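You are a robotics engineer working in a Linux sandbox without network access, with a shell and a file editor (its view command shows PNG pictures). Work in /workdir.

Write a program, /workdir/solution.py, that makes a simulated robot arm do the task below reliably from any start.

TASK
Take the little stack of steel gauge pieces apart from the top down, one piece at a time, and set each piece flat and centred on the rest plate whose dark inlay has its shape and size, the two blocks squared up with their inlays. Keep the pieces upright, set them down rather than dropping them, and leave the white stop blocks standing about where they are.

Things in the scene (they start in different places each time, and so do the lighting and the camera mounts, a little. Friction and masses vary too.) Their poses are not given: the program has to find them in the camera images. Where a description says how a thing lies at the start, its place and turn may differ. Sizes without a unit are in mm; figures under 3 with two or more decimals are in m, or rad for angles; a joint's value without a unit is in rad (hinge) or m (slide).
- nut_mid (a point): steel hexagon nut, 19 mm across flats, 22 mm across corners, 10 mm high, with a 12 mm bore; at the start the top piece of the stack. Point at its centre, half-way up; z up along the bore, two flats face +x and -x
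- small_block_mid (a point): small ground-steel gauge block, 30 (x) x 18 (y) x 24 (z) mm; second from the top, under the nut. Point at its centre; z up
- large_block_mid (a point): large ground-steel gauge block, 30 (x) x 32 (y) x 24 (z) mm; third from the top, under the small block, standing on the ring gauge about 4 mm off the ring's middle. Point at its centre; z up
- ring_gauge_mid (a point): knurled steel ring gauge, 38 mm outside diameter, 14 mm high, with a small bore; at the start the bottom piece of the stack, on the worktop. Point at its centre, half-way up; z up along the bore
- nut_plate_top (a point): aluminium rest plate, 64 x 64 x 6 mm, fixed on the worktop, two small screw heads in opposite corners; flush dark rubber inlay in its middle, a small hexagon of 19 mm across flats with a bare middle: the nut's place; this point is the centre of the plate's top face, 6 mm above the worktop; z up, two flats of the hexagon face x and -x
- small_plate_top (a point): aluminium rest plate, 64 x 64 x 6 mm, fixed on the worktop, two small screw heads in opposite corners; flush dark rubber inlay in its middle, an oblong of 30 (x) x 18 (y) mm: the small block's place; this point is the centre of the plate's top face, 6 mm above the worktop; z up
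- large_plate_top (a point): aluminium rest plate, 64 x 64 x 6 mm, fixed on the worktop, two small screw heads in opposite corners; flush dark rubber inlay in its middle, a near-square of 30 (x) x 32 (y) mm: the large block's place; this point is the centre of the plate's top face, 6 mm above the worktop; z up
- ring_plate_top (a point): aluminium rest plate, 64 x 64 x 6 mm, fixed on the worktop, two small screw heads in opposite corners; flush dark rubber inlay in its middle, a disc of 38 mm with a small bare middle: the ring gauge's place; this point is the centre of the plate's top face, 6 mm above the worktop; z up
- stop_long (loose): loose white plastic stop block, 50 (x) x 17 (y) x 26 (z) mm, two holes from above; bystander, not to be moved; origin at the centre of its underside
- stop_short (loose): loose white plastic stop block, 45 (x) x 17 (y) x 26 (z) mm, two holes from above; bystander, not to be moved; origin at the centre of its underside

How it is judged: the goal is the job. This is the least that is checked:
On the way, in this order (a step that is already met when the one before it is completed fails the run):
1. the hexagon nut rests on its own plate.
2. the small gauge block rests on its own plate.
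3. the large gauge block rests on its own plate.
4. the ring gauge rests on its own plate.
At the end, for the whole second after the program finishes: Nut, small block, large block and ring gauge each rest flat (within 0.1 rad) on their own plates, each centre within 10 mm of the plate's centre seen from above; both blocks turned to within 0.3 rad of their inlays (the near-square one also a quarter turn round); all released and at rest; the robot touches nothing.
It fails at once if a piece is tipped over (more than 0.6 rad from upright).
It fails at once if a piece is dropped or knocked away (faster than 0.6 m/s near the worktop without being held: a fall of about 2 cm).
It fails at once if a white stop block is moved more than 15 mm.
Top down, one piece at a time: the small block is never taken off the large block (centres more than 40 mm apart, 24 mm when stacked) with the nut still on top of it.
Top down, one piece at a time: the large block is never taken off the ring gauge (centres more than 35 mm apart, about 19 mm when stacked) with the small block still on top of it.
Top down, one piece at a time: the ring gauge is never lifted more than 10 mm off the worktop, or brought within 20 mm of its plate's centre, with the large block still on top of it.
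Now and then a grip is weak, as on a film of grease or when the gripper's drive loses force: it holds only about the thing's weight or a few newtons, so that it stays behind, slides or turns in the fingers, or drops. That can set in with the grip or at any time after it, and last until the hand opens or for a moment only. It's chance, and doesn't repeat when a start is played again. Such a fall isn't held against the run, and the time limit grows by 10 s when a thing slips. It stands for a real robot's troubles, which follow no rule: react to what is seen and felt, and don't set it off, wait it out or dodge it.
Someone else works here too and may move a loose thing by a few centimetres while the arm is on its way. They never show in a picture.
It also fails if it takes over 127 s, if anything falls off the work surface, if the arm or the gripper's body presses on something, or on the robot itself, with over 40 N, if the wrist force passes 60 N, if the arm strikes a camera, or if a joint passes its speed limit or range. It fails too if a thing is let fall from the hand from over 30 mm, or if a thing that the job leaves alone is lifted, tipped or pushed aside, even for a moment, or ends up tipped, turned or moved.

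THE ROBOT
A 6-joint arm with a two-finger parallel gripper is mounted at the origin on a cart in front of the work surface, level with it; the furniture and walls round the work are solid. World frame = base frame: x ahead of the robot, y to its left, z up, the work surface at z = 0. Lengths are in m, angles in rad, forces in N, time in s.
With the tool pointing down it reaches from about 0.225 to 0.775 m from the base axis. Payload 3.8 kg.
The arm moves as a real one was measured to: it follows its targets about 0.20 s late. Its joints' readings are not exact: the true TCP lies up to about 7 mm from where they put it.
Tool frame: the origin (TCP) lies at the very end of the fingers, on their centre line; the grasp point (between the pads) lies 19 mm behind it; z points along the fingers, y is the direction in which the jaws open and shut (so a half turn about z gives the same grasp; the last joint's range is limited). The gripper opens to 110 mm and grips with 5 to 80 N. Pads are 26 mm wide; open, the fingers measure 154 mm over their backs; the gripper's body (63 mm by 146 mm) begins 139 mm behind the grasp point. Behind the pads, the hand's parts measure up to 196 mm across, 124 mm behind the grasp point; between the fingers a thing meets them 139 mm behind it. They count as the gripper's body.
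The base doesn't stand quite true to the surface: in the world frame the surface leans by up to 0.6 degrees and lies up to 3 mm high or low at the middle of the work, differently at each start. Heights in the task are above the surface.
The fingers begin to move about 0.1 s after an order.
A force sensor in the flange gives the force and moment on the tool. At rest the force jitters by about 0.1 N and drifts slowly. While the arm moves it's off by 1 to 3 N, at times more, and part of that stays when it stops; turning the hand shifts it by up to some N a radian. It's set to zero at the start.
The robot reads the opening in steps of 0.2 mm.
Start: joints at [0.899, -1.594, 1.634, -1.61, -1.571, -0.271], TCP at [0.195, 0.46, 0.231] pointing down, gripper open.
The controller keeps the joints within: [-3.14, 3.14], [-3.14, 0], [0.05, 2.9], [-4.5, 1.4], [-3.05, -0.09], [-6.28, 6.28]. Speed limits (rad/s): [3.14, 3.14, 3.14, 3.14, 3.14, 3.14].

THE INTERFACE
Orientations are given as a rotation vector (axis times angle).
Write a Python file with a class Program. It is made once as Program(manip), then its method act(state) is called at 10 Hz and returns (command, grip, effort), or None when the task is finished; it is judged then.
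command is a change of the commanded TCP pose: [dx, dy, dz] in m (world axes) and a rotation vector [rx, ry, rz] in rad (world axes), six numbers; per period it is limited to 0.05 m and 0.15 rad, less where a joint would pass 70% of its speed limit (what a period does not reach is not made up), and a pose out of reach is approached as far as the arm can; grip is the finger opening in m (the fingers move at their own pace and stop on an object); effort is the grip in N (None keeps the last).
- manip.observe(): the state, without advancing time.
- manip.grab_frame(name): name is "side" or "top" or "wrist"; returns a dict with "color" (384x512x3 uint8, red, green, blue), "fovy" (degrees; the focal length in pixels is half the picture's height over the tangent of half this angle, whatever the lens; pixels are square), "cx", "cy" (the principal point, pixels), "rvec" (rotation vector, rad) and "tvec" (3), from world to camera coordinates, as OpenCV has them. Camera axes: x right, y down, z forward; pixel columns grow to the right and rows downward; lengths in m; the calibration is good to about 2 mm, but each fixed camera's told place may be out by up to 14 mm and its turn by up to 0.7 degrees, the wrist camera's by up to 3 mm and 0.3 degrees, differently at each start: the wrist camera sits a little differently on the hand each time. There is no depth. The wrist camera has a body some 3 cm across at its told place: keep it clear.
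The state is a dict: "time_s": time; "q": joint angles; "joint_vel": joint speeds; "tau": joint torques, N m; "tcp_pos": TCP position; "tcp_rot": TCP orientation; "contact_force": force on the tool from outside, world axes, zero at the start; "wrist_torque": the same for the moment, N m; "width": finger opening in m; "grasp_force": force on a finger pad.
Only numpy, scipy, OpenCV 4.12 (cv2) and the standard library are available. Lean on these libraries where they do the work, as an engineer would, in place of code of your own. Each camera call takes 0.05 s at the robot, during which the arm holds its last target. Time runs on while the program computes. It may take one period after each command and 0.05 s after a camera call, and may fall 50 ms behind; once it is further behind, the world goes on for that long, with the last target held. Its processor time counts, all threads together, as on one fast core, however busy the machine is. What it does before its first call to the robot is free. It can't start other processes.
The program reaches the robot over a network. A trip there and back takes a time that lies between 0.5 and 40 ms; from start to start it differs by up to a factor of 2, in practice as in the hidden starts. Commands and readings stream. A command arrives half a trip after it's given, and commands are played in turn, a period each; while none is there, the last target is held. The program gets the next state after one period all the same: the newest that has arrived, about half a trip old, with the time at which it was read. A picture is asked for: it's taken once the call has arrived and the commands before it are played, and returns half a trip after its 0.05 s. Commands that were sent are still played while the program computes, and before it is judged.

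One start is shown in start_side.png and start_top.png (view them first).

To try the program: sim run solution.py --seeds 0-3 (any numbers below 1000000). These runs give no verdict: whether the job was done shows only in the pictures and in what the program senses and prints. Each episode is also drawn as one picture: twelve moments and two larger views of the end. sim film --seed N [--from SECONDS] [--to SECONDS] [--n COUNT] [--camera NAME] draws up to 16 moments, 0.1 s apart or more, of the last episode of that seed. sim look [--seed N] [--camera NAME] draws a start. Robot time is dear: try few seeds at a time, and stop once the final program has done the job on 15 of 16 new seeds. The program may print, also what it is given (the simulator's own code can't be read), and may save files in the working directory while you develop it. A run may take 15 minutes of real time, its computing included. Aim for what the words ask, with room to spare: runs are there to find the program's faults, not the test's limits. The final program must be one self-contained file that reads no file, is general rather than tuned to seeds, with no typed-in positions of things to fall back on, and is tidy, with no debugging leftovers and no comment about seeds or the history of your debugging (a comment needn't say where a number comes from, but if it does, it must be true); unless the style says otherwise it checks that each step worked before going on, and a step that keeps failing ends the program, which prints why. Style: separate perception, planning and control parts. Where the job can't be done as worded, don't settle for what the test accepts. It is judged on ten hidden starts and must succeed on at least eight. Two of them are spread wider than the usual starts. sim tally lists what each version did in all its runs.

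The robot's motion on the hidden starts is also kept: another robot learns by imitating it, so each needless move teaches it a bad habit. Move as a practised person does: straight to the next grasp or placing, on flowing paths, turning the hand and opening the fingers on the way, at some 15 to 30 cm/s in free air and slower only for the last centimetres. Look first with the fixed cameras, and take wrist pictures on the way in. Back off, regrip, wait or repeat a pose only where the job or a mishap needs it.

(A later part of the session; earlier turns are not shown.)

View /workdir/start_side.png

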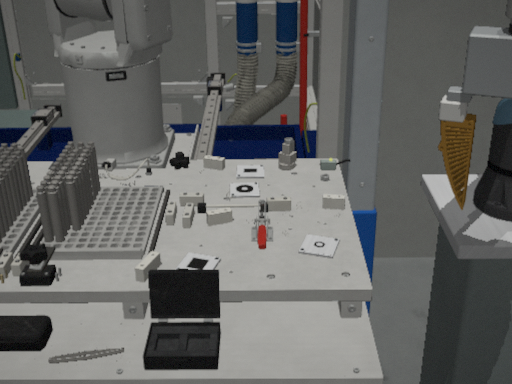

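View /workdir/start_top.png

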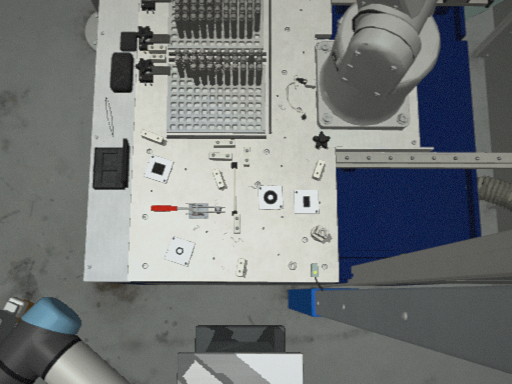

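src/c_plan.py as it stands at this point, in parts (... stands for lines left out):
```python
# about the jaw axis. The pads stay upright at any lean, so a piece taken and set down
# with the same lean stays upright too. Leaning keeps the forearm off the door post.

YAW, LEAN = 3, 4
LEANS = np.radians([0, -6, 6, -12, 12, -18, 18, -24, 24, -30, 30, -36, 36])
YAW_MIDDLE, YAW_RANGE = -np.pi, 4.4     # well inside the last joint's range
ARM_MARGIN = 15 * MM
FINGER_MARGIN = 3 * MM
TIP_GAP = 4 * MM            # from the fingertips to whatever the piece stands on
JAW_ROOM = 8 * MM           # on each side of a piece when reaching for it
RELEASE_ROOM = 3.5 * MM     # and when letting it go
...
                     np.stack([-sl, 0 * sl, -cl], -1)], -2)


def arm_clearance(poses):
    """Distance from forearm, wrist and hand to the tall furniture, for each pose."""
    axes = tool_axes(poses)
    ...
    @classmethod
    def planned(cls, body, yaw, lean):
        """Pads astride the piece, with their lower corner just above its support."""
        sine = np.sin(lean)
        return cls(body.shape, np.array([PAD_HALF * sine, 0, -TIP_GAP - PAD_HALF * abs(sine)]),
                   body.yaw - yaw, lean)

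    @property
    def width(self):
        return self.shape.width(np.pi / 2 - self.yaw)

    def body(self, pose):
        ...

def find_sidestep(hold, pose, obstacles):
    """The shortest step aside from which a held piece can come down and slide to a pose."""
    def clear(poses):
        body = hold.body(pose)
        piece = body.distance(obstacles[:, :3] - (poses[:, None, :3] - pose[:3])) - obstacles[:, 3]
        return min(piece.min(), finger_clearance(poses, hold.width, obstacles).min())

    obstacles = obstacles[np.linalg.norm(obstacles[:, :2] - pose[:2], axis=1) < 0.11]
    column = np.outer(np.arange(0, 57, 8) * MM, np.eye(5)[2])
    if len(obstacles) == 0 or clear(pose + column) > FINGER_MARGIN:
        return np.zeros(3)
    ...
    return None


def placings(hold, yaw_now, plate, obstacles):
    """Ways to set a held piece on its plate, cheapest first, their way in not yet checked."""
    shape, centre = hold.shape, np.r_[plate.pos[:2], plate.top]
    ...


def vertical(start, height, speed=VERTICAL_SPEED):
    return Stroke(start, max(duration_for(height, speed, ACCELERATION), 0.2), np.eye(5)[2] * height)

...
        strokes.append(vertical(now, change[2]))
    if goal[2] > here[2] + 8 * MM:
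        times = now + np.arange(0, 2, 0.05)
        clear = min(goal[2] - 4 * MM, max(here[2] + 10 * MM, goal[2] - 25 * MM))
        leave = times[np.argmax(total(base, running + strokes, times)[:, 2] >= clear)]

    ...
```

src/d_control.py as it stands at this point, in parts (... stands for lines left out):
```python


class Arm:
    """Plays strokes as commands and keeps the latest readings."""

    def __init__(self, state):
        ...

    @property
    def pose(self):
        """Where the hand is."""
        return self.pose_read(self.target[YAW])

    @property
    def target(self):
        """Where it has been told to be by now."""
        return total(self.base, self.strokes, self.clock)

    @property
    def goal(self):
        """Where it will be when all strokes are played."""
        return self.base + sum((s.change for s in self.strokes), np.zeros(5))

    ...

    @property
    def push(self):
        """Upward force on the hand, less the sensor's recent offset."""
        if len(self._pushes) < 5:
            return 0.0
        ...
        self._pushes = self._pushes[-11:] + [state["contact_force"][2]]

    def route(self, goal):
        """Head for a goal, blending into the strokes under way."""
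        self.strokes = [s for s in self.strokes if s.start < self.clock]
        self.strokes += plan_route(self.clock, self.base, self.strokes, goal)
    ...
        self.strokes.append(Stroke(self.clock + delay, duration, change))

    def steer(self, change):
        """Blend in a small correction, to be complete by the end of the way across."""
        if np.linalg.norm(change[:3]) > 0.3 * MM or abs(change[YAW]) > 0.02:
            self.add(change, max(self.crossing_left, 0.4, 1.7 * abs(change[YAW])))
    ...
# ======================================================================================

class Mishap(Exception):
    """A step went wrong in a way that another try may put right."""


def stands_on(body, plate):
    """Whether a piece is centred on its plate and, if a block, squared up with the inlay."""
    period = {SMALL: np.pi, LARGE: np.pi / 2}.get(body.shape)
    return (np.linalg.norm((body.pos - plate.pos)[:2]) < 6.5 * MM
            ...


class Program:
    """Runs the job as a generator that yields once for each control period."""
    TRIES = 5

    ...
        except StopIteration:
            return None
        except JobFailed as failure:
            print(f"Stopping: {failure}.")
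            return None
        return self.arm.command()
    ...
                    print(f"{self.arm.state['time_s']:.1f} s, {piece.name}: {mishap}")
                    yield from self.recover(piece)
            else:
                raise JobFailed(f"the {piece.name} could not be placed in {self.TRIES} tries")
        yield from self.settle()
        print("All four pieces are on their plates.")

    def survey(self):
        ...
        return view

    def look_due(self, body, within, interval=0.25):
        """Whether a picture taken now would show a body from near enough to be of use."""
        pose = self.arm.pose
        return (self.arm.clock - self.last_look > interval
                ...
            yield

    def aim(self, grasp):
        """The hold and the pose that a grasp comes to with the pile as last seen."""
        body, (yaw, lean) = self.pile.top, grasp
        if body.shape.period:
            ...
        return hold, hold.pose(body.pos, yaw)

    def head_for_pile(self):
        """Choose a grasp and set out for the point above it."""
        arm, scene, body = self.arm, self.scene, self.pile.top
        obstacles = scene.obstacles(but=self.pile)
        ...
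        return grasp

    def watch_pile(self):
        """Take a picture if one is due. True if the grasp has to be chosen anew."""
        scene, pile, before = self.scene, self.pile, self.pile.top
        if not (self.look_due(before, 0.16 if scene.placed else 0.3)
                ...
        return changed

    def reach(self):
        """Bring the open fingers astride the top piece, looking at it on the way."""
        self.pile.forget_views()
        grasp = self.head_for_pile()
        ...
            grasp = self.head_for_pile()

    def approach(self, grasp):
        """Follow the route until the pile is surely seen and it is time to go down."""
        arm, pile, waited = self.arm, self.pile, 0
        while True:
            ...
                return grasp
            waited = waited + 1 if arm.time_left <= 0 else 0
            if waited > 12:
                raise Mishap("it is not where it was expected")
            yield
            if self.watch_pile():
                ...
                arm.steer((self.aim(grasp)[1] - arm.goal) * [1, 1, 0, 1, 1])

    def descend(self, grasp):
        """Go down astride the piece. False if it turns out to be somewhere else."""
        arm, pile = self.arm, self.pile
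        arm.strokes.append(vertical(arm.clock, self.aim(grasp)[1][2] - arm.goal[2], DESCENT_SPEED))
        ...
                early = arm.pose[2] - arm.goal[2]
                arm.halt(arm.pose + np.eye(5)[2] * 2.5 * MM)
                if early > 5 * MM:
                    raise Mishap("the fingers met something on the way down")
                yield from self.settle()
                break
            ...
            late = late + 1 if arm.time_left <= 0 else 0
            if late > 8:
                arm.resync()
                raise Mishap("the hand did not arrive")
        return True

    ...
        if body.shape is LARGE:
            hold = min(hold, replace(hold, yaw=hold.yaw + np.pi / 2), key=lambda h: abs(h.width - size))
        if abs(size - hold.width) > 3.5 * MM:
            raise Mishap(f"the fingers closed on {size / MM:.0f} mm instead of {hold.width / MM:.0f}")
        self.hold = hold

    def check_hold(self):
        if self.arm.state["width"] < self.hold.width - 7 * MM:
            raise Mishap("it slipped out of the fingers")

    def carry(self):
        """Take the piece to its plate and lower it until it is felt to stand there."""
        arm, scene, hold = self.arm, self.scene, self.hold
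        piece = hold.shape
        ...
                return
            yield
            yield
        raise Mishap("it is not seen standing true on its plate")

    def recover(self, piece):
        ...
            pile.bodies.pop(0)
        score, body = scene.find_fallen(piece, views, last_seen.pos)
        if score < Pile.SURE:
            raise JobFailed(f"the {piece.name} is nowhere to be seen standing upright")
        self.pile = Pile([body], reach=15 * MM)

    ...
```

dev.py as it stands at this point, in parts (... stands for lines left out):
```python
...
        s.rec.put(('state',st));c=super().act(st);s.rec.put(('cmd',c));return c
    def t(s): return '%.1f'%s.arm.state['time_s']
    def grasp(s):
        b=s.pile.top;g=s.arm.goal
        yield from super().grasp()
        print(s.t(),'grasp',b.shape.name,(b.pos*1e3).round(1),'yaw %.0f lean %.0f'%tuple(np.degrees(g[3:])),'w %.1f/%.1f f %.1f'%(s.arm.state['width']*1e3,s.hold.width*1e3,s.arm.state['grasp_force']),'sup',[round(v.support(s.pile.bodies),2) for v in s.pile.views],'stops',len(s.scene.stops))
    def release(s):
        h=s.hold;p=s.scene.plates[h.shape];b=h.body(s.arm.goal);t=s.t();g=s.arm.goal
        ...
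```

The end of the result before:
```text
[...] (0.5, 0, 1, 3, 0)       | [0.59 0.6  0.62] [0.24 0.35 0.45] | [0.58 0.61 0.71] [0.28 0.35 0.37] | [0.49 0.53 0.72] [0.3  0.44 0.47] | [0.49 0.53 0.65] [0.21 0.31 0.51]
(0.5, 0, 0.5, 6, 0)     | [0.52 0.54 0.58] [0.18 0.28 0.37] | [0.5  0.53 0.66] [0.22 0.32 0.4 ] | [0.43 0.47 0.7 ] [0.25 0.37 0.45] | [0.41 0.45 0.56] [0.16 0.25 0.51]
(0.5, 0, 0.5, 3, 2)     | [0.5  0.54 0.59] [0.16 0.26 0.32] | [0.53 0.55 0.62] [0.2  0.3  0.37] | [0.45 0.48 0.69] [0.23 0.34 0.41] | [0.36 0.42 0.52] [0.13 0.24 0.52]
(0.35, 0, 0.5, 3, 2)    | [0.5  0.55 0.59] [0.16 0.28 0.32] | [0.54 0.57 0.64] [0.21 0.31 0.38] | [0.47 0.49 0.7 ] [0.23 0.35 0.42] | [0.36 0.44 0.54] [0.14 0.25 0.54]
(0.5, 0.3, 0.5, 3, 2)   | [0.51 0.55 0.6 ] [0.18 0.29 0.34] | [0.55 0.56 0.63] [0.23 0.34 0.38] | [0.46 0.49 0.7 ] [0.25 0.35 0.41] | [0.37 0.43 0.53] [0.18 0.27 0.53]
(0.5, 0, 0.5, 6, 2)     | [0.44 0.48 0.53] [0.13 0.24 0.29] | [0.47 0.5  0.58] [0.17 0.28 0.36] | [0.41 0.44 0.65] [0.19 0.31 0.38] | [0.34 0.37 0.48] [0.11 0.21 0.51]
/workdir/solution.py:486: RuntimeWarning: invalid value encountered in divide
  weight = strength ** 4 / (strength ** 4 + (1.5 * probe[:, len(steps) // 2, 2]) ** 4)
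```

```bash
cd /workdir; cat > zt.py <<'E'
from u import *
import sys,solution as S
np.set_printoptions(precision=1,suppress=True,linewidth=200)
for n,seed,tr in (('_2082',0,5.9),('_2083',1,4.2),('_2084',2,4.1),('_2186',3,1.5),('_2190',5,3.4),('_2193',6,7.7),('_2223',7,8.3),('_2233',8,3.9),('_2189',4,0)):
    E=rec(n);st=E[0][1];F=[];t=0
    for e in E:
        if e[0]=='frame':F.append(e[2])
        if e[0]=='cmd' and e[1][1]<.015:break
    pose=S.Arm(st).base;c=S.WristCamera(F[2],pose[:3],S.tool_axes(pose),st['width']);sc=S.Scene(S.View(F[0]),S.View(F[1]))
    for f in F[3:]:
        v=c.view(f);sc.see_plates(v);sc.see_pile(v,sc.stack)
    B=sc.stack.bodies;V=sc.stack.views;fr,sg=S.fit_edges(B,V,.01);fr,sg=S.fit_edges(fr,V,.01)
    print(seed,'truth',tr,'est %.1f'%(B[-1].pos[2]*1e3),'plane',np.array(sc.ground(B[0].pos))*1e3,'free %.1f+-%.1f'%(fr[-1].pos[2]*1e3,sg*1e3),'single',np.array([S.fit_edges(fr,[v],.01)[0][-1].pos[2] for v in V])*1e3,B[0].pos[:2]*1e3,[((sc.plates[p].pos*1e3).round(1).tolist(),round(s*1e3,1)) for p,s in sc._plate_sigmas.items()])
E
python3 zt.py
```

```text
0 truth 5.9 est 5.8 plane [6.2 1.5] free 4.2+-0.5 single [2.4 1.5 2.9 4.4 3.9] [ 422.2 -168. ] [([446.9, 240.7, 5.4], 1.8), ([586.0, -189.1, 6.7], 0.8)]
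1 truth 4.2 est 3.5 plane [4.5 1.7] free 0.8+-0.6 single [ 3.1  1.8  0.9 -0.2  0.2] [611.6 137.8] [([438.5, 219.3, 5.3], 0.8)]
2 truth 4.1 est 3.1 plane [3.5 1.4] free -0.3+-0.6 single [ 0.3 -1.6 -0.5 -1.  -1.3] [577.6 -26.7] [([600.5, 199.8, 6.6], 1.5), ([424.4, 107.0, 3.0], 0.8), ([461.3, -81.2, 2.5], 2.1)]
3 truth 1.5 est 1.2 plane [1.1 1.6] free 2.3+-0.9 single [ 2.2 -0.5 -0.8] [ 598.6 -130.6] [([417.6, 216.4, 0.2], 1.0), ([447.9, -90.7, -0.3], 1.7), ([485.0, -197.2, 2.6], 1.8)]
5 truth 3.4 est 2.4 plane [2.5 1.6] free 2.2+-0.5 single [-2.  -2.9 -0.7 -0.4] [452.   77.2] [([475.4, -124.3, 2.3], 1.0), ([565.4, -58.0, 3.0], 1.0)]
6 truth 7.7 est 7.4 plane [7.6 1.5] free 5.1+-0.9 single [4.5 2.9 4.8] [440.8 226.3] [([578.5, 231.2, 8.2], 0.7)]
7 truth 8.3 est 4.2 plane [4.1 1.8] free 4.1+-0.8 single [3.4 3.2 3.7] [595.3 161.9] [([407.4, 141.3, 4.8], 1.0)]
8 truth 3.9 est 4.4 plane [4.4 2.2] free 2.5+-1.0 single [-2.1  3.3 -0. ] [436.1 185. ] [([635.8, 217.7, 5.7], 1.8)]
4 truth 0 est 7.5 plane [7.4 0.9] free 8.6+-0.8 single [17.6  5.2  8.2] [563.7 -49.4] [([416.7, 187.5, 6.8], 0.9), ([500.2, -184.6, 8.3], 1.3), ([622.4, -138.2, 8.2], 1.5)]
```

```bash
cd /workdir; cat > v.py <<'E'
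from u import *
ims=[]
for n,a,b in (('_2223',5,7.4),('_2233',11,13),('_2233',19.5,21.8)):
    for e in rec(n):
        if e[0]=='state':t=e[1]['time_s']
        if e[0]=='frame' and a<t<b: im=e[2]['color'][40:300,130:420].copy();cv2.putText(im,n+' %.1f'%t,(5,15),0,.5,(255,0,0));ims.append(cv2.resize(im,None,fx=1.5,fy=1.5))
cv2.imwrite('w.png',grid(ims,4))
E
python3 v.py
```

View /workdir/w.png

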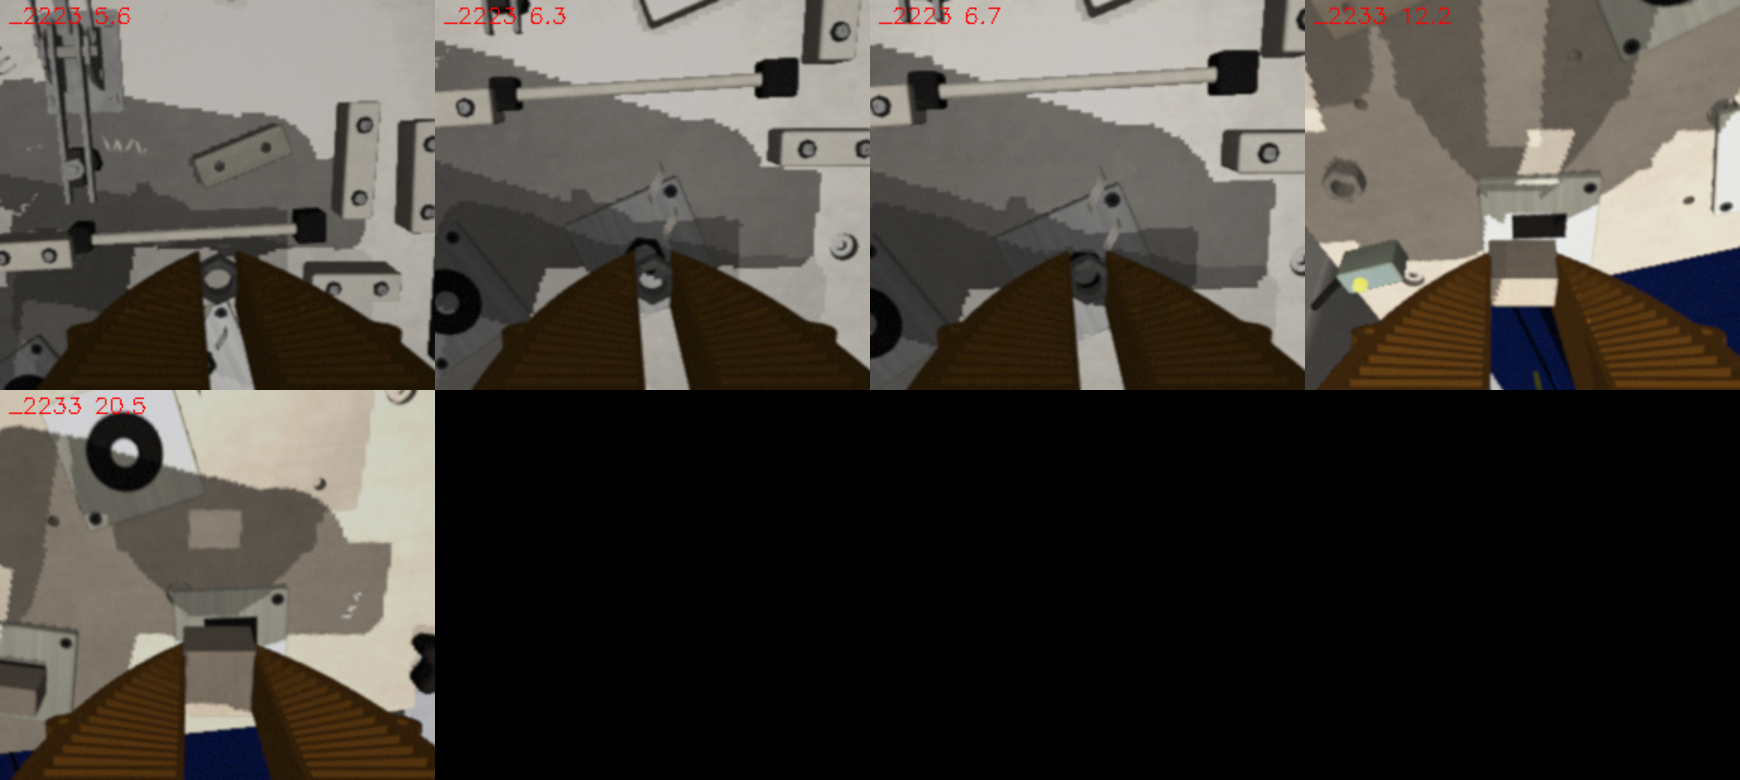

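```bash
cd /workdir; python3 - <<'E'
p='src/b_vision.py';s=open(p).read()
def rep(a,b,cnt=1):
    global s
    assert a in s,a
    s=s.replace(a,b)
rep('''        self.held = ()          # bodies in the hand, which hide what is behind them
''','')
rep("for other in (*others, *self.held):","for other in others:")
rep('''    return cv2.remap(image, np.asarray(pixels, np.float32), None, cv2.INTER_LINEAR)''','''    return cv2.remap(image, np.asarray(pixels, np.float32), None, cv2.INTER_LINEAR,
                     borderMode=cv2.BORDER_REPLICATE)''')
rep("def rectify(self, image, grid, z, border=cv2.BORDER_CONSTANT)","def rectify(self, image, grid, z)")
rep(" grid.size, borderMode=border,"," grid.size,")
a=s.index('    def support(');b=s.index('    def looks_dark')
s=s[:a]+'''    def polarity(self, points, normals, bright):
        """+1 or -1 for edges expected to brighten or darken along their normals, else 0."""
        return np.sign(np.einsum("ni,nij,nj->n", normals, self.jacobian(points), bright))

    def support(self, bodies, others=()):
        """The share of the bodies' edges that the picture shows sharply and the right way round."""
        edges = [self.visible_edges(body, (*bodies, *others)) for body in bodies]
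        points, tangents, bright = (np.vstack(part) for part in zip(*edges))
        if len(points) < 10:
            return 0.0
        normals = self.edge_normals(points, tangents)
        polarity = self.polarity(points, normals, bright)
        probe = sample(self.gradient, self.project(points)[:, None] + [[0], [-1.5], [1.5]] * normals[:, None])
        across = np.einsum("nsi,ni->ns", probe[..., :2], normals)
        on_edge, power = across[:, 0], np.sum(probe[:, 0, :2] ** 2, axis=1) + 1e-9
        beside = np.max(across[:, 1:] * np.sign(on_edge)[:, None], axis=1)
        clear = power / (power + (0.4 * probe[:, 0, 2]) ** 2)
        aligned = (on_edge ** 2 / power) ** 3
        sharp = np.minimum(np.abs(on_edge) / np.maximum(beside, 1e-6), 1) ** 2
        return float(np.average(clear * aligned * sharp * (on_edge * polarity >= 0),
                                weights=np.where(polarity == 0, 0.5, 1.0)))

'''+s[b:]
rep('''            polarity = np.sign(np.sum(motion * (bright @ spin.T), axis=1))''','''            polarity = view.polarity(points, normals, bright @ spin.T)''')
rep('''    """A view in which the orange fingers and the hand below them are masked out."""
    TIP_ROW, CARRIER_ROW, BODY_ROW, MIDDLE_COLUMN = 200, 294, 345, 275
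''','''    """A view in which the orange fingers, the hand below them and its load are masked out."""
    TIP_ROW, CARRIER_ROW, BODY_ROW, MIDDLE_COLUMN = 200, 294, 345, 275
    held = None
''')
rep('''        hand[self.BODY_ROW:] =''','''        if self.held:
            points = self.project(self.held.edges(self.eye)[0])
            cv2.fillConvexPoly(hand, cv2.convexHull(np.round(points).astype(np.int32)), 1)
        hand[self.BODY_ROW:] =''')
rep('''        return WristView(frame).corrected(self.shift)
''','''        return WristView(frame).corrected(self.shift)

    def hand_at(self, view):
        """Position and axes of the TCP at the moment a view was taken."""
        since = view.rot.T @ self._first.rot
        return view.eye + since @ (self._tcp_pos - self._first.eye), since @ self._tcp_rot
''')
a=s.index('class Pile:');b=s.index('class Scene:')
s=s[:a]+'''class Pile:
    """Pieces standing on one another, top first, followed through wrist views.

    A pile is `confirmed` while the newest view bears it out, `steady` if that view has
    hardly changed the estimate, and `known` once it has been confirmed at all.
    """
    SURE = 0.43             # edge support that tells a pile from chance anywhere
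    LIKELY = 0.31           # and that is enough where it was found before

    def __init__(self, bodies, reach=54 * MM, known=False):
        self.bodies, self.reach, self.known = list(bodies), reach, known
        self.forget_views()

    def forget_views(self):
        self.views, self._volumes, self._evidence, self._last_fit = [], [], None, None
        self.confirmed = self.steady = False

    @property
    def top(self):
        return self.bodies[0]

    def update(self, view, ground, ground_sigma):
        if min(view.shows(body) for body in self.bodies[:2]) < 0.6:
            return
        if self._evidence is None:
            self._evidence = StackEvidence([b.shape for b in self.bodies], ground,
                                           Grid.around(self.top.pos, self.reach, 1.5 * MM))

        def search(volumes):
            return self._evidence.bodies(volumes, *peak(self._evidence.axis_scores(volumes)))

        def refine(bodies, views):
            grounded = [b.moved(UP * (ground - bodies[-1].pos[2])) for b in bodies]
            return fit_edges(grounded, views, ground_sigma / 4)[0]

        def apart(a, b):
            return np.linalg.norm((a[0].pos - b[0].pos)[:2])

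        volumes = self._evidence.measure(view)
        alone = search(volumes)
        if self.views and apart(alone, self.bodies) > 9 * MM:
            if view.support(refine(alone, [view])) > max(self.SURE, view.support(self.bodies) + 0.15):
                self.views, self._volumes = [], []          # it has been moved
        self.views, self._volumes = self.views[-4:] + [view], self._volumes[-4:] + [volumes]

        fresh = search([np.mean(part, axis=0) for part in zip(*self._volumes)])
        fit = max((refine(bodies, self.views) for bodies in (fresh, self.bodies)),
                  key=lambda bodies: sum(v.support(bodies) for v in self.views))
        supports = [v.support(fit) for v in self.views]
        same = self._last_fit is not None and apart(fit, self._last_fit) < 3 * MM
        expected = (self.known and apart(fit, self.bodies) < 6 * MM
                    or same and len(supports) >= 3 and np.mean(supports) > 0.35)
        self.confirmed = supports[-1] > (self.LIKELY if expected else self.SURE)
        self.steady, self._last_fit = self.confirmed and same, fit
        if self.confirmed:
            self.bodies, self.known = fit, True


'''+s[b:]
rep("0.45 if piece is wanted else 0.9","0.25 if piece is wanted else 0.75")
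rep('''            z, grid = plate.pos[2], Grid.around(plate.pos, (8 if views else 30) * MM, 1 * MM)
''','''            reach = 6 if views else 14 if self._plate_sigmas else 30
            z, grid = self.ground(plate.pos)[0], Grid.around(plate.pos, reach * MM, 1 * MM)
''')
rep("if view.support([guess], self.stack.bodies) < 0.5:","if view.support([guess], self.stack.bodies) < 0.45:")
rep("[4 * MM, 0.008, 0.008]","[5 * MM, 0.01, 0.01]")
rep("for view in views]) > 0.4:","for view in views]) > 0.38:")
open(p,'w').write(s)

p='src/c_plan.py';s=open(p).read()
rep('''        sine = np.sin(lean)
        return cls(body.shape, np.array([PAD_HALF * sine, 0, -TIP_GAP - PAD_HALF * abs(sine)]),
                   body.yaw - yaw, lean)
''','''        sine = np.sin(lean)
        along = PAD_HALF * sine
        if body.shape is NUT:       # the low corner goes right beside the nut's short flat
            along = np.clip(28 * MM * sine, -7.5 * MM, 7.5 * MM)
        return cls(body.shape, np.array([along, 0, -TIP_GAP - PAD_HALF * abs(sine)]),
                   body.yaw - yaw, lean)
''')
rep("TIP_GAP = 4 * MM  ","TIP_GAP = 3.5 * MM")
rep('''def arm_clearance(''','''def as_pose(position, axes, near_yaw):
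    yaw = near_yaw + wrap(np.arctan2(axes[0, 1], -axes[1, 1]) - near_yaw)
    return np.r_[position, yaw, np.arctan2(-axes[2, 0], -axes[2, 2])]


def arm_clearance(''')
a=s.index('    def clear(poses):');b=s.index('def placings(')
s=s[:a]+'''    def clearance(shifts):
        piece = hold.body(pose).distance(obstacles[:, :3] - shifts[..., None, :3]) - obstacles[:, 3]
        return np.minimum(piece.min(axis=-1, initial=1.0),
                          finger_clearance(pose + shifts, hold.width, obstacles)).min(axis=-1)

    obstacles = obstacles[np.linalg.norm(obstacles[:, :2] - pose[:2], axis=1) < 0.09]
    column = np.outer(np.arange(0, 57, 8) * MM, RISE)
    if clearance(column) > FINGER_MARGIN:
        return np.zeros(3)
    angles = np.arange(12) * np.pi / 6
    for length in np.array([10, 20, 32, 45]) * MM:
        steps = length * np.c_[np.cos(angles), np.sin(angles), np.zeros((12, 3))][:, None]
        coming_down = clearance(steps + column)
        if coming_down.max() > 2 * FINGER_MARGIN:
            sliding = clearance(steps * np.linspace(0, 1, 6)[:, None] + RISE * SLIDE_HEIGHT)
            good = (coming_down > 2 * FINGER_MARGIN) & (sliding > FINGER_MARGIN / 3)
            if good.any():
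                return steps[np.argmax(coming_down * good), 0, :3]
    return None


'''+s[b:]
rep("YAW, LEAN = 3, 4\n","YAW, LEAN = 3, 4\nRISE = np.array([0.0, 0, 1, 0, 0])\n")
s=s.replace("np.eye(5)[2]","RISE")
rep("max(here[2] + 10 * MM, goal[2] - 25 * MM)","max(here[2] + 20 * MM, goal[2] - 25 * MM)")
open(p,'w').write(s)
E
cat > src/d_control.py <<'E'


# ======================================================================================
# Control
# ======================================================================================

PERIOD = 0.1
FULL_OPENING = 0.11
GRIP_FORCES = {NUT: 6.0, SMALL: 10.0, LARGE: 12.0, RING: 9.0}
PAD_GIVE = {NUT: 0.25 * MM, SMALL: 0.11 * MM, LARGE: 0.11 * MM, RING: 0.25 * MM}    # per newton
SQUEEZE = 10 * MM           # how much further than a piece's width the fingers are told to close
DESCENT_SPEED, CREEP_SPEED = 0.12, 0.010
TOUCH_FORCE, BUMP_FORCE = 3.5, 6.0


class Arm:
    """Plays strokes as commands and keeps the latest readings."""

    def __init__(self, state):
        self.state, self.clock, self.strokes = state, 0.0, []
        self.base = as_pose(state["tcp_pos"], Rotation.from_rotvec(state["tcp_rot"]).as_matrix(), YAW_MIDDLE)
        self.opening, self.effort = state["width"], GRIP_FORCES[NUT]
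        self._pushes = []
        self.resync()

    @property
    def pose(self):
        """Where the hand is."""
        axes = Rotation.from_rotvec(self.state["tcp_rot"]).as_matrix()
        return as_pose(self.state["tcp_pos"], axes, self.target[YAW])

    @property
    def target(self):
        """Where it has been told to be by now."""
        return total(self.base, self.strokes, self.clock)

    @property
    def goal(self):
        """Where it will be when all strokes are played."""
        return self.base + sum((s.change for s in self.strokes), np.zeros(5))

    @property
    def time_left(self):
        return max((s.end for s in self.strokes), default=self.clock) - self.clock

    @property
    def crossing_left(self):
        return crossing_end(self.strokes, self.clock) - self.clock

    @property
    def push(self):
        """Upward force on the hand, less the sensor's recent offset."""
        return self._pushes[-1] - np.median(self._pushes[:-2]) if len(self._pushes) > 4 else 0.0

    def sense(self, state):
        self.state = state
        self._pushes = self._pushes[-11:] + [state["contact_force"][2]]

    def route(self, goal):
        """Head for a goal, blending into the strokes under way."""
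        self.strokes = [s for s in self.strokes if s.start < self.clock]
        self.strokes += plan_route(self.clock, self.base, self.strokes, goal)

    def add(self, change, duration):
        self.strokes.append(Stroke(self.clock, duration, change))

    def lower_to(self, z):
        self.strokes.append(vertical(self.clock, z - self.goal[2], DESCENT_SPEED))

    def steer(self, change):
        """Blend in a small correction, to be complete by the end of the way across."""
        if np.linalg.norm(change[:3]) > 0.3 * MM or abs(change[YAW]) > 0.02:
            self.add(change, max(self.crossing_left, 0.4, 1.7 * abs(change[YAW])))

    def halt(self, pose=None):
        self.base, self.strokes = self.target if pose is None else pose, []

    def resync(self):
        """Take the controller's target to be where the resting arm stands."""
        self._sent_pos = np.array(self.state["tcp_pos"])
        self._sent_rot = Rotation.from_rotvec(self.state["tcp_rot"])

    def command(self):
        """Advance by one period and return what to send to the robot."""
        self.clock += PERIOD
        self.base = self.base + sum((s.change for s in self.strokes if s.end <= self.clock), np.zeros(5))
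        self.strokes = [s for s in self.strokes if s.end > self.clock]
        target = self.target
        shift = target[:3] - self._sent_pos
        spin = (Rotation.from_matrix(tool_axes(target)) * self._sent_rot.inv()).as_rotvec()
        share = 1 / max(1.0, np.linalg.norm(shift) / 0.04, np.linalg.norm(spin) / 0.14)
        self._sent_pos = self._sent_pos + share * shift
        self._sent_rot = Rotation.from_rotvec(share * spin) * self._sent_rot
        return share * np.r_[shift, spin], self.opening, self.effort


# ======================================================================================
# The job
# ======================================================================================

class Mishap(Exception):
    """A step went wrong in a way that another try may put right."""


def stands_true(body, plate):
    """Whether a piece is centred on its plate and, if a block, squared up with the inlay."""
    period = {SMALL: np.pi, LARGE: np.pi / 2}.get(body.shape)
    return (np.linalg.norm((body.pos - plate.pos)[:2]) < 6.5 * MM
            and (period is None or abs(wrap(body.yaw - plate.yaw, period)) < 0.15))


class Program:
    """Runs the job as a generator that yields once for each control period."""
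    TRIES = 6

    def __init__(self, manip):
        self.manip = manip
        self.arm = self.camera = self.scene = None
        self.pile = None            # what the piece in turn is the top of
        self.hold = None            # how it sits in the hand
        self.taken = None           # where it stood when it was lifted
        self.held_width = None
        self.last_look = -np.inf
        self.job = self.run()

    def act(self, state):
        if self.arm is None:
            self.arm = Arm(state)
        self.arm.sense(state)
        try:
            next(self.job)
        except StopIteration:
            return None
        except JobFailed as failure:
            print(f"Stopping: {failure}.")
            return None
        return self.arm.command()

    def run(self):
        self.survey()
        for piece in PIECES:
            self.pile, self.arm.effort = self.scene.stack, GRIP_FORCES[piece]
            for _ in range(self.TRIES):
                try:
                    yield from self.reach()
                    yield from self.grasp()
                    yield from self.carry()
                    yield from self.release()
                    break
                except Mishap as mishap:
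                    print(f"{self.arm.state['time_s']:.1f} s, {piece.name}: {mishap}.")
                    yield from self.recover(piece)
            else:
                raise JobFailed(f"the {piece.name} could not be placed in {self.TRIES} tries")
        yield from self.settle()
        print("All four pieces are on their plates.")

    # ---- Looking ---------------------------------------------------------------------

    def survey(self):
        top, side, wrist = (self.manip.grab_frame(name) for name in ("top", "side", "wrist"))
        pose = self.arm.pose
        self.camera = WristCamera(wrist, pose[:3], tool_axes(pose), self.arm.opening)
        self.scene = Scene(View(top), View(side))

    def look(self):
        self.last_look = self.arm.clock
        view = self.camera.view(self.manip.grab_frame("wrist"))
        if self.hold:
            view.held = self.hold.body(as_pose(*self.camera.hand_at(view), YAW_MIDDLE))
        return view

    def look_due(self, body, within, interval=0.25):
        """Whether a picture taken now would show a body from near enough to be of use."""
        pose = self.arm.pose
        return (self.arm.clock - self.last_look > interval
                and np.linalg.norm((pose[:3] - body.pos)[:2]) < within
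                and self.camera.would_see(np.r_[body.pos[:2], body.top - 5 * MM], pose[:3],
                                          tool_axes(pose), self.arm.state["width"]))

    def plate_in_passing(self):
        """Whether a picture taken now would show a plate that has had few views."""
        scene = self.scene
        return any(self.look_due(plate, 0.33, 0.45) for piece, plate in scene.plates.items()
                   if piece not in scene.placed and scene.views_of_plate(piece) < 2)

    def watch_pile(self, grasp):
        """Take a picture if one is due. True if the grasp has to be chosen anew."""
        scene, pile, before = self.scene, self.pile, self.pile.top
        if not (self.look_due(before, 0.16 if pile.known else 0.25) or self.plate_in_passing()):
            return False
        view, was_known, was_confirmed = self.look(), pile.known, pile.confirmed
        scene.see_plates(view)
        scene.see_pile(view, pile)
        if not pile.confirmed:
            return False
        body = pile.top
        moved = np.linalg.norm((body.pos - before.pos)[:2]) > 6 * MM
        turned = body.shape.period and abs(wrap(body.yaw - before.yaw, face_period(body.shape))) > 0.3
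        ground = scene.ground(body.pos)[0]
        if (moved or not was_confirmed) and body.pos[2] + TIP_GAP < ground + LOW_CLUTTER:
            scene.stops = find_stops([view], body.pos, ground)
            hold, pose = self.aim(grasp)
            if finger_clearance(pose, hold.width + 2 * JAW_ROOM, scene.obstacles(but=pile)) < 5 * MM:
                return True
        return moved or turned or not was_known

    # ---- Taking a piece --------------------------------------------------------------

    def aim(self, grasp):
        """The hold and the pose that a grasp comes to with the pile as last seen."""
        body, (yaw, lean) = self.pile.top, grasp
        if body.shape.period:
            yaw += wrap(body.yaw + np.pi / 2 - yaw, face_period(body.shape))
        hold = Hold.planned(body, yaw, lean)
        return hold, hold.pose(body.pos, yaw)

    def head_for_pile(self):
        """Choose a grasp and set out for the point above it."""
        arm, scene, body = self.arm, self.scene, self.pile.top
        obstacles, heading_for = scene.obstacles(but=self.pile), arm.goal
        if arm.clock == 0:          # turned so, the camera looks along the work past the fingers
            heading_for[YAW] = YAW_MIDDLE
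        grasp = choose_grasp(body, arm.target, heading_for, scene.plates[body.shape], obstacles)
        _, goal = self.aim(grasp)
        tips = max(travel_height(arm.target, goal, scene.ground(body.pos)[0], obstacles),
                   body.top + (20 * MM if scene.placed else 36 * MM))
        goal[2] = tips + PAD_HALF * np.abs(np.sin([arm.target[LEAN], goal[LEAN]])).max()
        arm.route(goal)
        return grasp

    def reach(self):
        """Bring the open fingers astride the top piece, looking at it on the way."""
        self.pile.forget_views()
        for _ in range(4):
            grasp = yield from self.approach(self.head_for_pile())
            if (yield from self.descend(grasp)):
                return
            self.arm.halt()
        raise Mishap("it does not stay in one place")

    def approach(self, grasp):
        """Follow the route until the pile is surely seen and it is time to go down."""
        arm, pile, waited = self.arm, self.pile, 0
        for _ in range(120):
            hold, goal = self.aim(grasp)
            drop = max(arm.goal[2] - goal[2], 30 * MM)
            free_share = (drop - pile.top.shape.height - 2 * MM) / drop
            lead = min(0.5, 0.1 + vertical(0.0, drop, DESCENT_SPEED).time_at(free_share))
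            if arm.crossing_left < 1.0:
                arm.opening = max(arm.opening, hold.width + 2 * JAW_ROOM)
            if pile.steady and arm.crossing_left < lead:
                arm.opening = hold.width + 2 * JAW_ROOM
                return grasp
            waited = waited + 1 if arm.time_left <= 0 else 0
            if waited > 12:
                break
            yield
            if self.watch_pile(grasp):
                grasp = self.head_for_pile()
            elif pile.confirmed:
                arm.steer((self.aim(grasp)[1] - arm.goal) * [1, 1, 0, 1, 1])
        raise Mishap("it is not where it was expected")

    def descend(self, grasp):
        """Go down astride the piece. False if it turns out to be somewhere else."""
        arm, late = self.arm, 0
        arm.lower_to(self.aim(grasp)[1][2])
        while arm.time_left > 0 or np.linalg.norm((arm.pose - arm.goal)[:3]) > 4 * MM:
            yield
            if arm.push > BUMP_FORCE:
                early = arm.pose[2] - arm.goal[2]
                arm.halt(arm.pose + RISE * 2.5 * MM)
                if early > 5 * MM:
                    raise Mishap("the fingers met something on the way down")
                break
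            if arm.time_left > 0.25:
                if self.watch_pile(grasp):
                    return False
                arm.steer(self.aim(grasp)[1] - arm.goal)
            late = late + 1 if arm.time_left <= 0 else 0
            if late > 8:
                arm.resync()
                raise Mishap("the hand did not arrive")
        return True

    def grasp(self):
        """Close gently on the piece and check its width and the grip."""
        arm, body, shape = self.arm, self.pile.top, self.pile.top.shape
        yaw = body.yaw - arm.goal[YAW]
        if shape.period:
            yaw -= wrap(yaw + np.pi / 2, face_period(shape))
        expected = shape.width(np.pi / 2 - yaw)
        for opening in (expected + 4 * MM, expected - 3 * MM):
            arm.opening = opening
            yield
            if arm.push > TOUCH_FORCE:          # the tips have come down on the support
                arm.halt(arm.pose + RISE * 2 * MM)
        arm.opening = expected - SQUEEZE
        for _ in range(6):
            before = arm.state["width"]
            yield
            width, force = arm.state["width"], arm.state["grasp_force"]
            if force > 0.7 * arm.effort and abs(width - before) < 1.5 * MM:
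                break

        size = width + PAD_GIVE[shape] * force
        offset = turn(-arm.goal[YAW]) @ (body.pos - arm.goal[:3]) * [1, 0, 1]
        hold = Hold(shape, offset, yaw, arm.goal[LEAN])
        if shape is LARGE:
            hold = min(hold, replace(hold, yaw=yaw + np.pi / 2), key=lambda h: abs(h.width - size))
        if abs(size - hold.width) > 2.5 * MM:
            raise Mishap(f"the fingers closed on {size / MM:.0f} mm instead of {hold.width / MM:.0f}")
        if force < 0.5 * arm.effort:
            raise Mishap("the grip is weak")
        self.hold, self.held_width, self.taken = hold, width, self.pile.bodies.pop(0)

    # ---- Setting it down -------------------------------------------------------------

    def step_holding(self):
        """Let one period pass and make sure that the piece is still between the fingers."""
        yield
        if self.arm.state["width"] < self.arm.opening + 2 * MM:
            raise Mishap("it slipped out of the fingers")

    def grip_is_giving(self):
        state = self.arm.state
        return state["width"] < self.held_width - 1.2 * MM or state["grasp_force"] < 0.5 * self.arm.effort

    def carry(self):
        """Take the piece to its plate and lower it until it is felt to stand there."""
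        arm, scene, hold, start = self.arm, self.scene, self.hold, self.arm.goal
        piece = hold.shape
        placing = choose_placing(hold, start, scene.plates[piece], scene.obstacles())
        if placing is None:
            yield from self.let_go()
            raise Mishap("this grasp leaves no room at the plate")

        def above_plate():
            return placing.pose(hold, scene.plates[piece]) + np.r_[placing.sidestep + UP * SLIDE_HEIGHT, 0, 0]

        goal = above_plate()
        underside = travel_height(start, goal, scene.plates[piece].pos[2], scene.obstacles())
        goal[2] = max(underside - hold.offset[2], start[2] + piece.height + 4 * MM)
        arm.route(goal)
        lowering = False
        while not lowering or arm.time_left > 0.15:
            if not lowering and arm.crossing_left < 0.4:
                arm.lower_to(above_plate()[2])
                lowering = True
            yield from self.step_holding()
            if self.grip_is_giving() and not lowering and np.linalg.norm((arm.pose - start)[:2]) < 8 * MM:
                yield from self.put_back(start)
                raise Mishap("the grip gave way, so it was put back")
            if lowering and arm.pose[2] - arm.goal[2] < 25 * MM and arm.push > BUMP_FORCE:
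                break
            in_time = not lowering or arm.time_left > 0.4
            if in_time and (self.look_due(scene.plates[piece], 0.1) or self.plate_in_passing()):
                scene.see_plates(self.look(), piece)
                arm.steer((above_plate() - arm.goal) * [1, 1, lowering, 1, 1])

        if placing.sidestep.any():
            yield from self.slide(-placing.sidestep)
        yield from self.touch_down(placing.pose(hold, scene.plates[piece])[2])

    def slide(self, shift):
        """Move the held piece sideways just above its plate."""
        arm = self.arm
        arm.add(np.r_[shift, 0, 0], duration_for(np.linalg.norm(shift), 0.07, ACCELERATION))
        while arm.time_left > 0.15:
            yield from self.step_holding()

    def touch_down(self, expected_z):
        """Creep down until the held piece is felt to stand."""
        arm = self.arm
        while arm.push < TOUCH_FORCE:
            if arm.pose[2] < expected_z - 10 * MM:
                raise JobFailed(f"nothing is felt under the {self.hold.shape.name}")
            arm.add(-RISE * CREEP_SPEED * PERIOD, PERIOD)
            yield from self.step_holding()
        arm.halt(arm.goal + RISE * (arm.pose[2] + 0.4 * MM - arm.goal[2]))

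    def put_back(self, start):
        """Return a piece that has slid in the fingers to where it was taken from."""
        arm = self.arm
        arm.halt()
        arm.add((start - arm.goal) * [1, 1, 0, 1, 1], 0.4)
        for _ in range(4):
            yield from self.step_holding()
        arm.lower_to(min(arm.goal[2], start[2] + self.hold.shape.height))
        while arm.time_left > 0 and arm.push < BUMP_FORCE:
            yield from self.step_holding()
        yield from self.touch_down(start[2])
        yield from self.let_go()

    def let_go(self):
        """Open a little and start to draw back along the fingers."""
        arm, width = self.arm, self.hold.width
        yield
        arm.opening = width + 2 * RELEASE_ROOM
        for _ in range(6):
            yield
            if arm.state["width"] > width + RELEASE_ROOM:
                break
        self.hold = None
        rise, back = LOW_CLUTTER + HEADROOM + 10 * MM, -tool_axes(arm.goal)[:, 2]
        arm.add(np.r_[back * rise / back[2], 0, 0], duration_for(rise, VERTICAL_SPEED, ACCELERATION))
        while arm.time_left > 0.35:
            yield

    def release(self):
        """Let go and check, while drawing back, how the piece stands."""
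        scene, piece = self.scene, self.hold.shape
        plate, body = scene.plates[piece], self.hold.body(self.arm.goal)
        self.pile = Pile([body.moved(UP * (plate.top - body.pos[2]))], reach=24 * MM, known=True)
        self.taken = None
        yield from self.let_go()
        for _ in range(3):
            scene.see_pile(self.look(), self.pile)
            if self.pile.confirmed and stands_true(self.pile.top, plate):
                scene.placed[piece] = self.pile.top
                return
            yield
            yield
        raise Mishap("it is not seen standing true on its plate")

    # ---- Putting things right --------------------------------------------------------

    def settle(self):
        arm = self.arm
        while arm.time_left > 0:
            yield
        for _ in range(8):
            if np.linalg.norm((arm.pose - arm.goal)[:3]) < 1 * MM:
                return
            yield

    def recover(self, piece):
        """Draw back and find out where the piece is now."""
        arm, scene, pile = self.arm, self.scene, self.pile
        if pile is scene.stack and not pile.known:
            if not scene.other_candidates:
                raise JobFailed("the stack is nowhere to be seen")
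            self.pile = scene.next_stack_candidate()
            return

        stood = self.taken or pile.bodies.pop(0)
        last_seen = self.hold.body(arm.pose) if self.hold else stood
        near = np.linalg.norm((last_seen.pos - stood.pos)[:2]) < 50 * MM
        if self.hold or arm.state["width"] < piece.width(np.pi / 2):
            arm.halt()
        self.hold = self.taken = None
        views = yield from self.look_from_above(stood if near else last_seen)
        if near:
            again = Pile([stood, *pile.bodies], reach=90 * MM, known=True)
            for view in views:
                scene.see_pile(view, again)
            if again.confirmed and views[-1].support(again.bodies[:1]) > Pile.LIKELY:
                pile.bodies = again.bodies
                return
        score, body = scene.find_fallen(piece, views, last_seen.pos)
        if score < Pile.LIKELY:
            raise JobFailed(f"the {piece.name} is nowhere to be seen standing upright")
        self.pile = Pile([body], reach=15 * MM, known=True)

    def look_from_above(self, body):
        """Rise over a body's place, open the fingers wide and return two views of it."""
        arm, scene = self.arm, self.scene
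        tips = max(scene.ground(body.pos)[0] + 85 * MM, body.top + 35 * MM)
        goal = np.r_[body.pos[:2], tips, arm.goal[YAW:]]
        while arm_clearance(goal) < ARM_MARGIN:
            goal[1] += 10 * MM
        if arm.state["grasp_force"] > 1:
            arm.opening = arm.state["width"] + 3 * RELEASE_ROOM
            yield
            yield
        arm.route(goal)
        while arm.time_left > 0:
            if arm.pose[2] > tips - 40 * MM:
                arm.opening = FULL_OPENING
            yield
        arm.opening = FULL_OPENING
        yield
        yield
        first = self.look()
        yield from self.settle()
        return [first, self.look()]
E
python3 - <<'E'
p='/workdir/src/b_vision.py';s=open(p).read()
s=s.replace('''        self.stack = Pile(body.moved(self.drift(body.pos)) for body in bodies)
''','''        self.stack = Pile(body.moved(self.drift(body.pos)) for body in bodies)
        return self.stack
''');open(p,'w').write(s)
p='/workdir/dev.py';s=open(p).read()
s=s.replace("b=s.pile.top;g","B=s.pile.bodies[:];b=B[0];g").replace("[round(v.support(s.pile.bodies),2) for v in s.pile.views]","[round(v.support(B),2) for v in s.pile.views],'top %.2f'%s.pile.views[-1].support(B[:1]),'pl',len(s.scene._plate_sigmas)");open(p,'w').write(s)
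E
sh mk.sh; python3 plan_test.py | cut -c1-170 | sed -n '1,8p;15p;19p;22,24p;33p'; sim run dev.py --seeds 4,7,9,10
```

```text
0 0.68 [ 422. -172.] | 35ms 15 L-30 0 c0.1 | 10ms -45 L-30 -72 c1.3 | 6ms 72 L-30 30 c0.6 | 10ms 0 L-30 0 c0.1
1 0.63 [603. 149.] | 25ms 23 L-6 0 c0.4 | 17ms -30 L0 33 c0.7 | 11ms 27 L-24 -33 c0.7 | 15ms 0 L0 0 c0.3
2 0.64 [ 599. -132.] | 14ms -30 L0 0 c0.1 | 18ms 38 L0 -73 c1.3 | 8ms 66 L-24 -37 c1.0 | 15ms 0 L-18 0 c0.1
3 0.64 [586. -31.] | 25ms -7 L-12 0 c0.1 | 40ms -75 L-6 81 c1.9 | 6ms 17 L0 17 c0.5 | 10ms 0 L0 0 c0.2
4 0.62 [446.  71.] | 25ms -30 L-18 0 c0.1 | 20ms 0 L0 -57 c1.0 | 11ms -25 L0 68 c1.2 | 27ms 0 L-18 15 c0.4
5 0.67 [557. -50.] | 22ms -7 L-18 0 c0.2 | 19ms 30 L0 -92 c1.9 | 185ms 2 L-36 -10 c6.7 S[20.  0.] N[ 2. -0.] | 11ms 0 L0 0 c0.0
6 0.64 [440. 226.] | 37ms 23 L-12 0 c0.2 | 12ms -8 L-24 32 c0.8 | 12ms -32 L0 -63 c1.1 | 11ms 0 L0 0 c0.0
7 0.64 [599. 160.] | 14ms 15 L0 0 c0.1 | 38ms 75 L-12 -83 c1.7 | 9ms -7 L0 -65 c1.1 | 11ms 0 L-12 0 c0.0
14 0.63 [440. 111.] | 23ms 23 L-6 0 c0.2 | 37ms 38 L-24 -106 c1.9 | 27ms -74 L6 -44 c0.9 | 97ms 0 L0 0 c1.0 S[16. 28.] N[0. 0.]
18 0.64 [ 436. -203.] | 60ms 23 L-30 45 c1.9 S[-17.  10.] N[-0.  0.] | 5ms -60 L-36 -59 c1.0 | 5ms 36 L-30 4 c0.2 | 11ms 0 L-30 0 c0.1
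21 0.64 [650. 193.] | 58ms 30 L-12 0 c0.4 | 5ms -22 L0 -1 c0.1 | 13ms 1 L-18 -53 c1.3 | 11ms 0 L0 0 c0.0
22 0.64 [ 601. -172.] | 72ms 8 L-24 0 c0.1 | 11ms -22 L-18 -63 c1.1 | 7ms 71 L-18 22 c0.5 | 11ms 0 L-6 0 c0.1
23 0.65 [640. 174.] | 25ms -22 L-24 0 c0.2 | 27ms -30 L0 -47 c0.9 | 10ms 40 L-12 12 c0.2 | 15ms 0 L-12 0 c0.0
32 0.61 [ 574. -117.] | 34ms 30 L-12 0 c0.2 | 189ms -75 L-24 -20 c4.4 S[17. 10.] N[2. 2.] | 12ms -32 L0 -56 c1.1 | 31ms 0 L12 -15 c0.5
seed 4: ran (30.19 s, 0.45 s of it while the program computed)
  peaks (forces smoothed over 0.04 s; joint_speed as a share of its limit): {'wrist_N': 14.88, 'joint_speed': 0.44}
  printed:
    /workdir/r/223135_2487.pk
    4.5 grasp nut [563.2 -49.1  69.7] yaw -188 lean -24 w 16.5/19.0 f 6.0 sup [0.62, 0.69, 0.68] top 0.65 pl 4 stops 0
    7.0   set dz -0.6 yaw -158 nv 5 seen [0.9 0.6] 64 sup 0.69
    10.1 grasp small block [564.9 -49.7  45.7] yaw -180 lean 0 w 28.8/30.0 f 10.0 sup [0.84, 0.82, 0.64, 0.74] top 0.82 pl 4 stops 0
    13.4   set dz 0.5 yaw -91 nv 5 seen [0.  0.3] -0 sup 0.93
    16.5 grasp large block [564.9 -50.3  22. ] yaw -91 lean -36 w 30.6/32.0 f 12.0 sup [0.53, 0.61, 0.59, 0.6] top 0.55 pl 4 stops 0
    20.7   set dz -0.3 yaw -189 nv 5 seen [0.8 0. ] 0 sup 0.84
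    24.6 grasp ring gauge [564.1 -54.2   8.2] yaw -189 lean 0 w 34.8/37.8 f 9.0 sup [0.66, 0.7, 0.75, 0.7] top 0.70 pl 4 stops 0
    27.5   set dz 0.7 yaw -189 nv 4 seen [ 0.3 -0.3] -8 sup 0.70
    All four pieces are on their plates.
seed 7: ran (30.52 s, 0.34 s of it while the program computed)
  peaks (forces smoothed over 0.04 s; joint_speed as a share of its limit): {'wrist_N': 16.58, 'joint_speed': 0.47}
  printed:
    /workdir/r/223135_2491.pk
    3.8 grasp nut [595.1 161.8  67. ] yaw -152 lean 0 w 16.9/19.0 f 6.0 sup [0.4, 0.57, 0.57] top 0.51 pl 1 stops 0
    7.0   set dz -3.3 yaw -152 nv 1 seen [1.  0.1] 35 sup 0.49
    10.3 grasp small block [594.6 163.4  43.6] yaw -203 lean -12 w 28.8/30.0 f 10.0 sup [0.62, 0.7, 0.77] top 0.84 pl 3 stops 0
    14.0   set dz -1.6 yaw -105 nv 4 seen [0.3 0.9] -0 sup 0.65
    17.9 grasp large block [595.  163.3  19.9] yaw -114 lean 0 w 31.0/32.0 f 12.0 sup [0.45, 0.76, 0.8] top 0.79 pl 4 stops 0
    21.0   set dz -1.9 yaw -176 nv 5 seen [ 1. -0.] 1 sup 0.85
    24.6 grasp ring gauge [596.7 166.8   6. ] yaw -176 lean -12 w 35.0/38.0 f 9.0 sup [0.45, 0.53, 0.61, 0.65] top 0.65 pl 4 stops 0
    27.9   set dz -1.7 yaw -176 nv 4 seen [1.3 0.1] -28 sup 0.57
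    All four pieces are on their plates.
seed 9: ran (34.62 s, 0.37 s of it while the program computed)
  peaks (forces smoothed over 0.04 s; joint_speed as a share of its limit): {'wrist_N': 14.61, 'joint_speed': 0.25}
  printed:
    /workdir/r/223135_2492.pk
    4.1 grasp nut [645.1 180.   65. ] yaw -159 lean -18 w 16.7/19.0 f 6.0 sup [0.5, 0.53, 0.59] top 0.58 pl 1 stops 0
    7.4   set dz -1.5 yaw -159 nv 2 seen [0.5 0.1] 19 sup 0.58
    11.2 grasp small block [646.  181.1  41.5] yaw -136 lean 0 w 17.2/18.0 f 10.0 sup [0.33, 0.65, 0.66] top 0.49 pl 3 stops 0
    14.5   set dz -1.1 yaw -210 nv 3 seen [ 0.4 -0. ] 1 sup 0.63
    18.1 grasp large block [645.3 180.5  17.2] yaw -131 lean -24 w 30.8/32.0 f 12.0 sup [0.68, 0.69, 0.66] top 0.61 pl 4 stops 0
    21.4   set dz -2.5 yaw -160 nv 3 seen [1.4 0.7] -0 sup 0.85
    25.5 grasp ring gauge [642.6 175.1   3.4] yaw -160 lean 0 w 34.8/37.9 f 9.1 sup [0.52, 0.56, 0.66, 0.68] top 0.68 pl 4 stops 0
    26.0 s, ring gauge: it slipped out of the fingers.
    29.0 grasp ring gauge [642.4 174.8   3.2] yaw -160 lean 0 w 34.1/37.9 f 9.1 sup [0.68, 0.69, 0.67] top 0.67 pl 4 stops 0
    32.0   set dz -0.3 yaw -160 nv 3 seen [0.3 0.2] -4 sup 0.62
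    All four pieces are on their plates.
seed 10: ran (28.84 s, 0.35 s of it while the program computed)
  peaks (forces smoothed over 0.04 s; joint_speed as a share of its limit): {'wrist_N': 19.34, 'joint_speed': 0.35}
  printed:
    /workdir/r/223135_2490.pk
    4.8 grasp nut [573.5 -63.9  67.3] yaw -107 lean -18 w 16.7/19.0 f 6.1 sup [0.64, 0.61, 0.63, 0.66] top 0.57 pl 4 stops 0
    7.4   set dz -0.8 yaw -107 nv 4 seen [0.6 1. ] 16 sup 0.62
    11.3 grasp small block [572.4 -63.5  43.8] yaw -202 lean 0 w 17.2/18.0 f 10.0 sup [0.59, 0.65, 0.64, 0.58] top 0.57 pl 4 stops 0
    14.2   set dz 0.6 yaw -191 nv 2 seen [0.5 0.3] 1 sup 0.62
    17.8 grasp large block [572.  -62.9  20.3] yaw -205 lean 0 w 31.0/32.0 f 12.0 sup [0.68, 0.76, 0.64] top 0.61 pl 4 stops 1
    20.4   set dz 0.7 yaw -150 nv 3 seen [0.8 0.3] 0 sup 0.82
    24.0 grasp ring gauge [575.2 -63.1   6.3] yaw -150 lean -18 w 34.3/38.0 f 9.0 sup [0.64, 0.64, 0.6, 0.6] top 0.60 pl 4 stops 1
    26.2   set dz -0.4 yaw -150 nv 4 seen [ 0.6 -0.2] -33 sup 0.56
    All four pieces are on their plates.
seed 4 drawn, picture: /workdir/pics/film_62_4.png
seed 7 drawn, picture: /workdir/pics/film_62_7.png
seed 9 drawn, picture: /workdir/pics/film_62_9.png
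seed 10 drawn, picture: /workdir/pics/film_62_10.png
4 run
```

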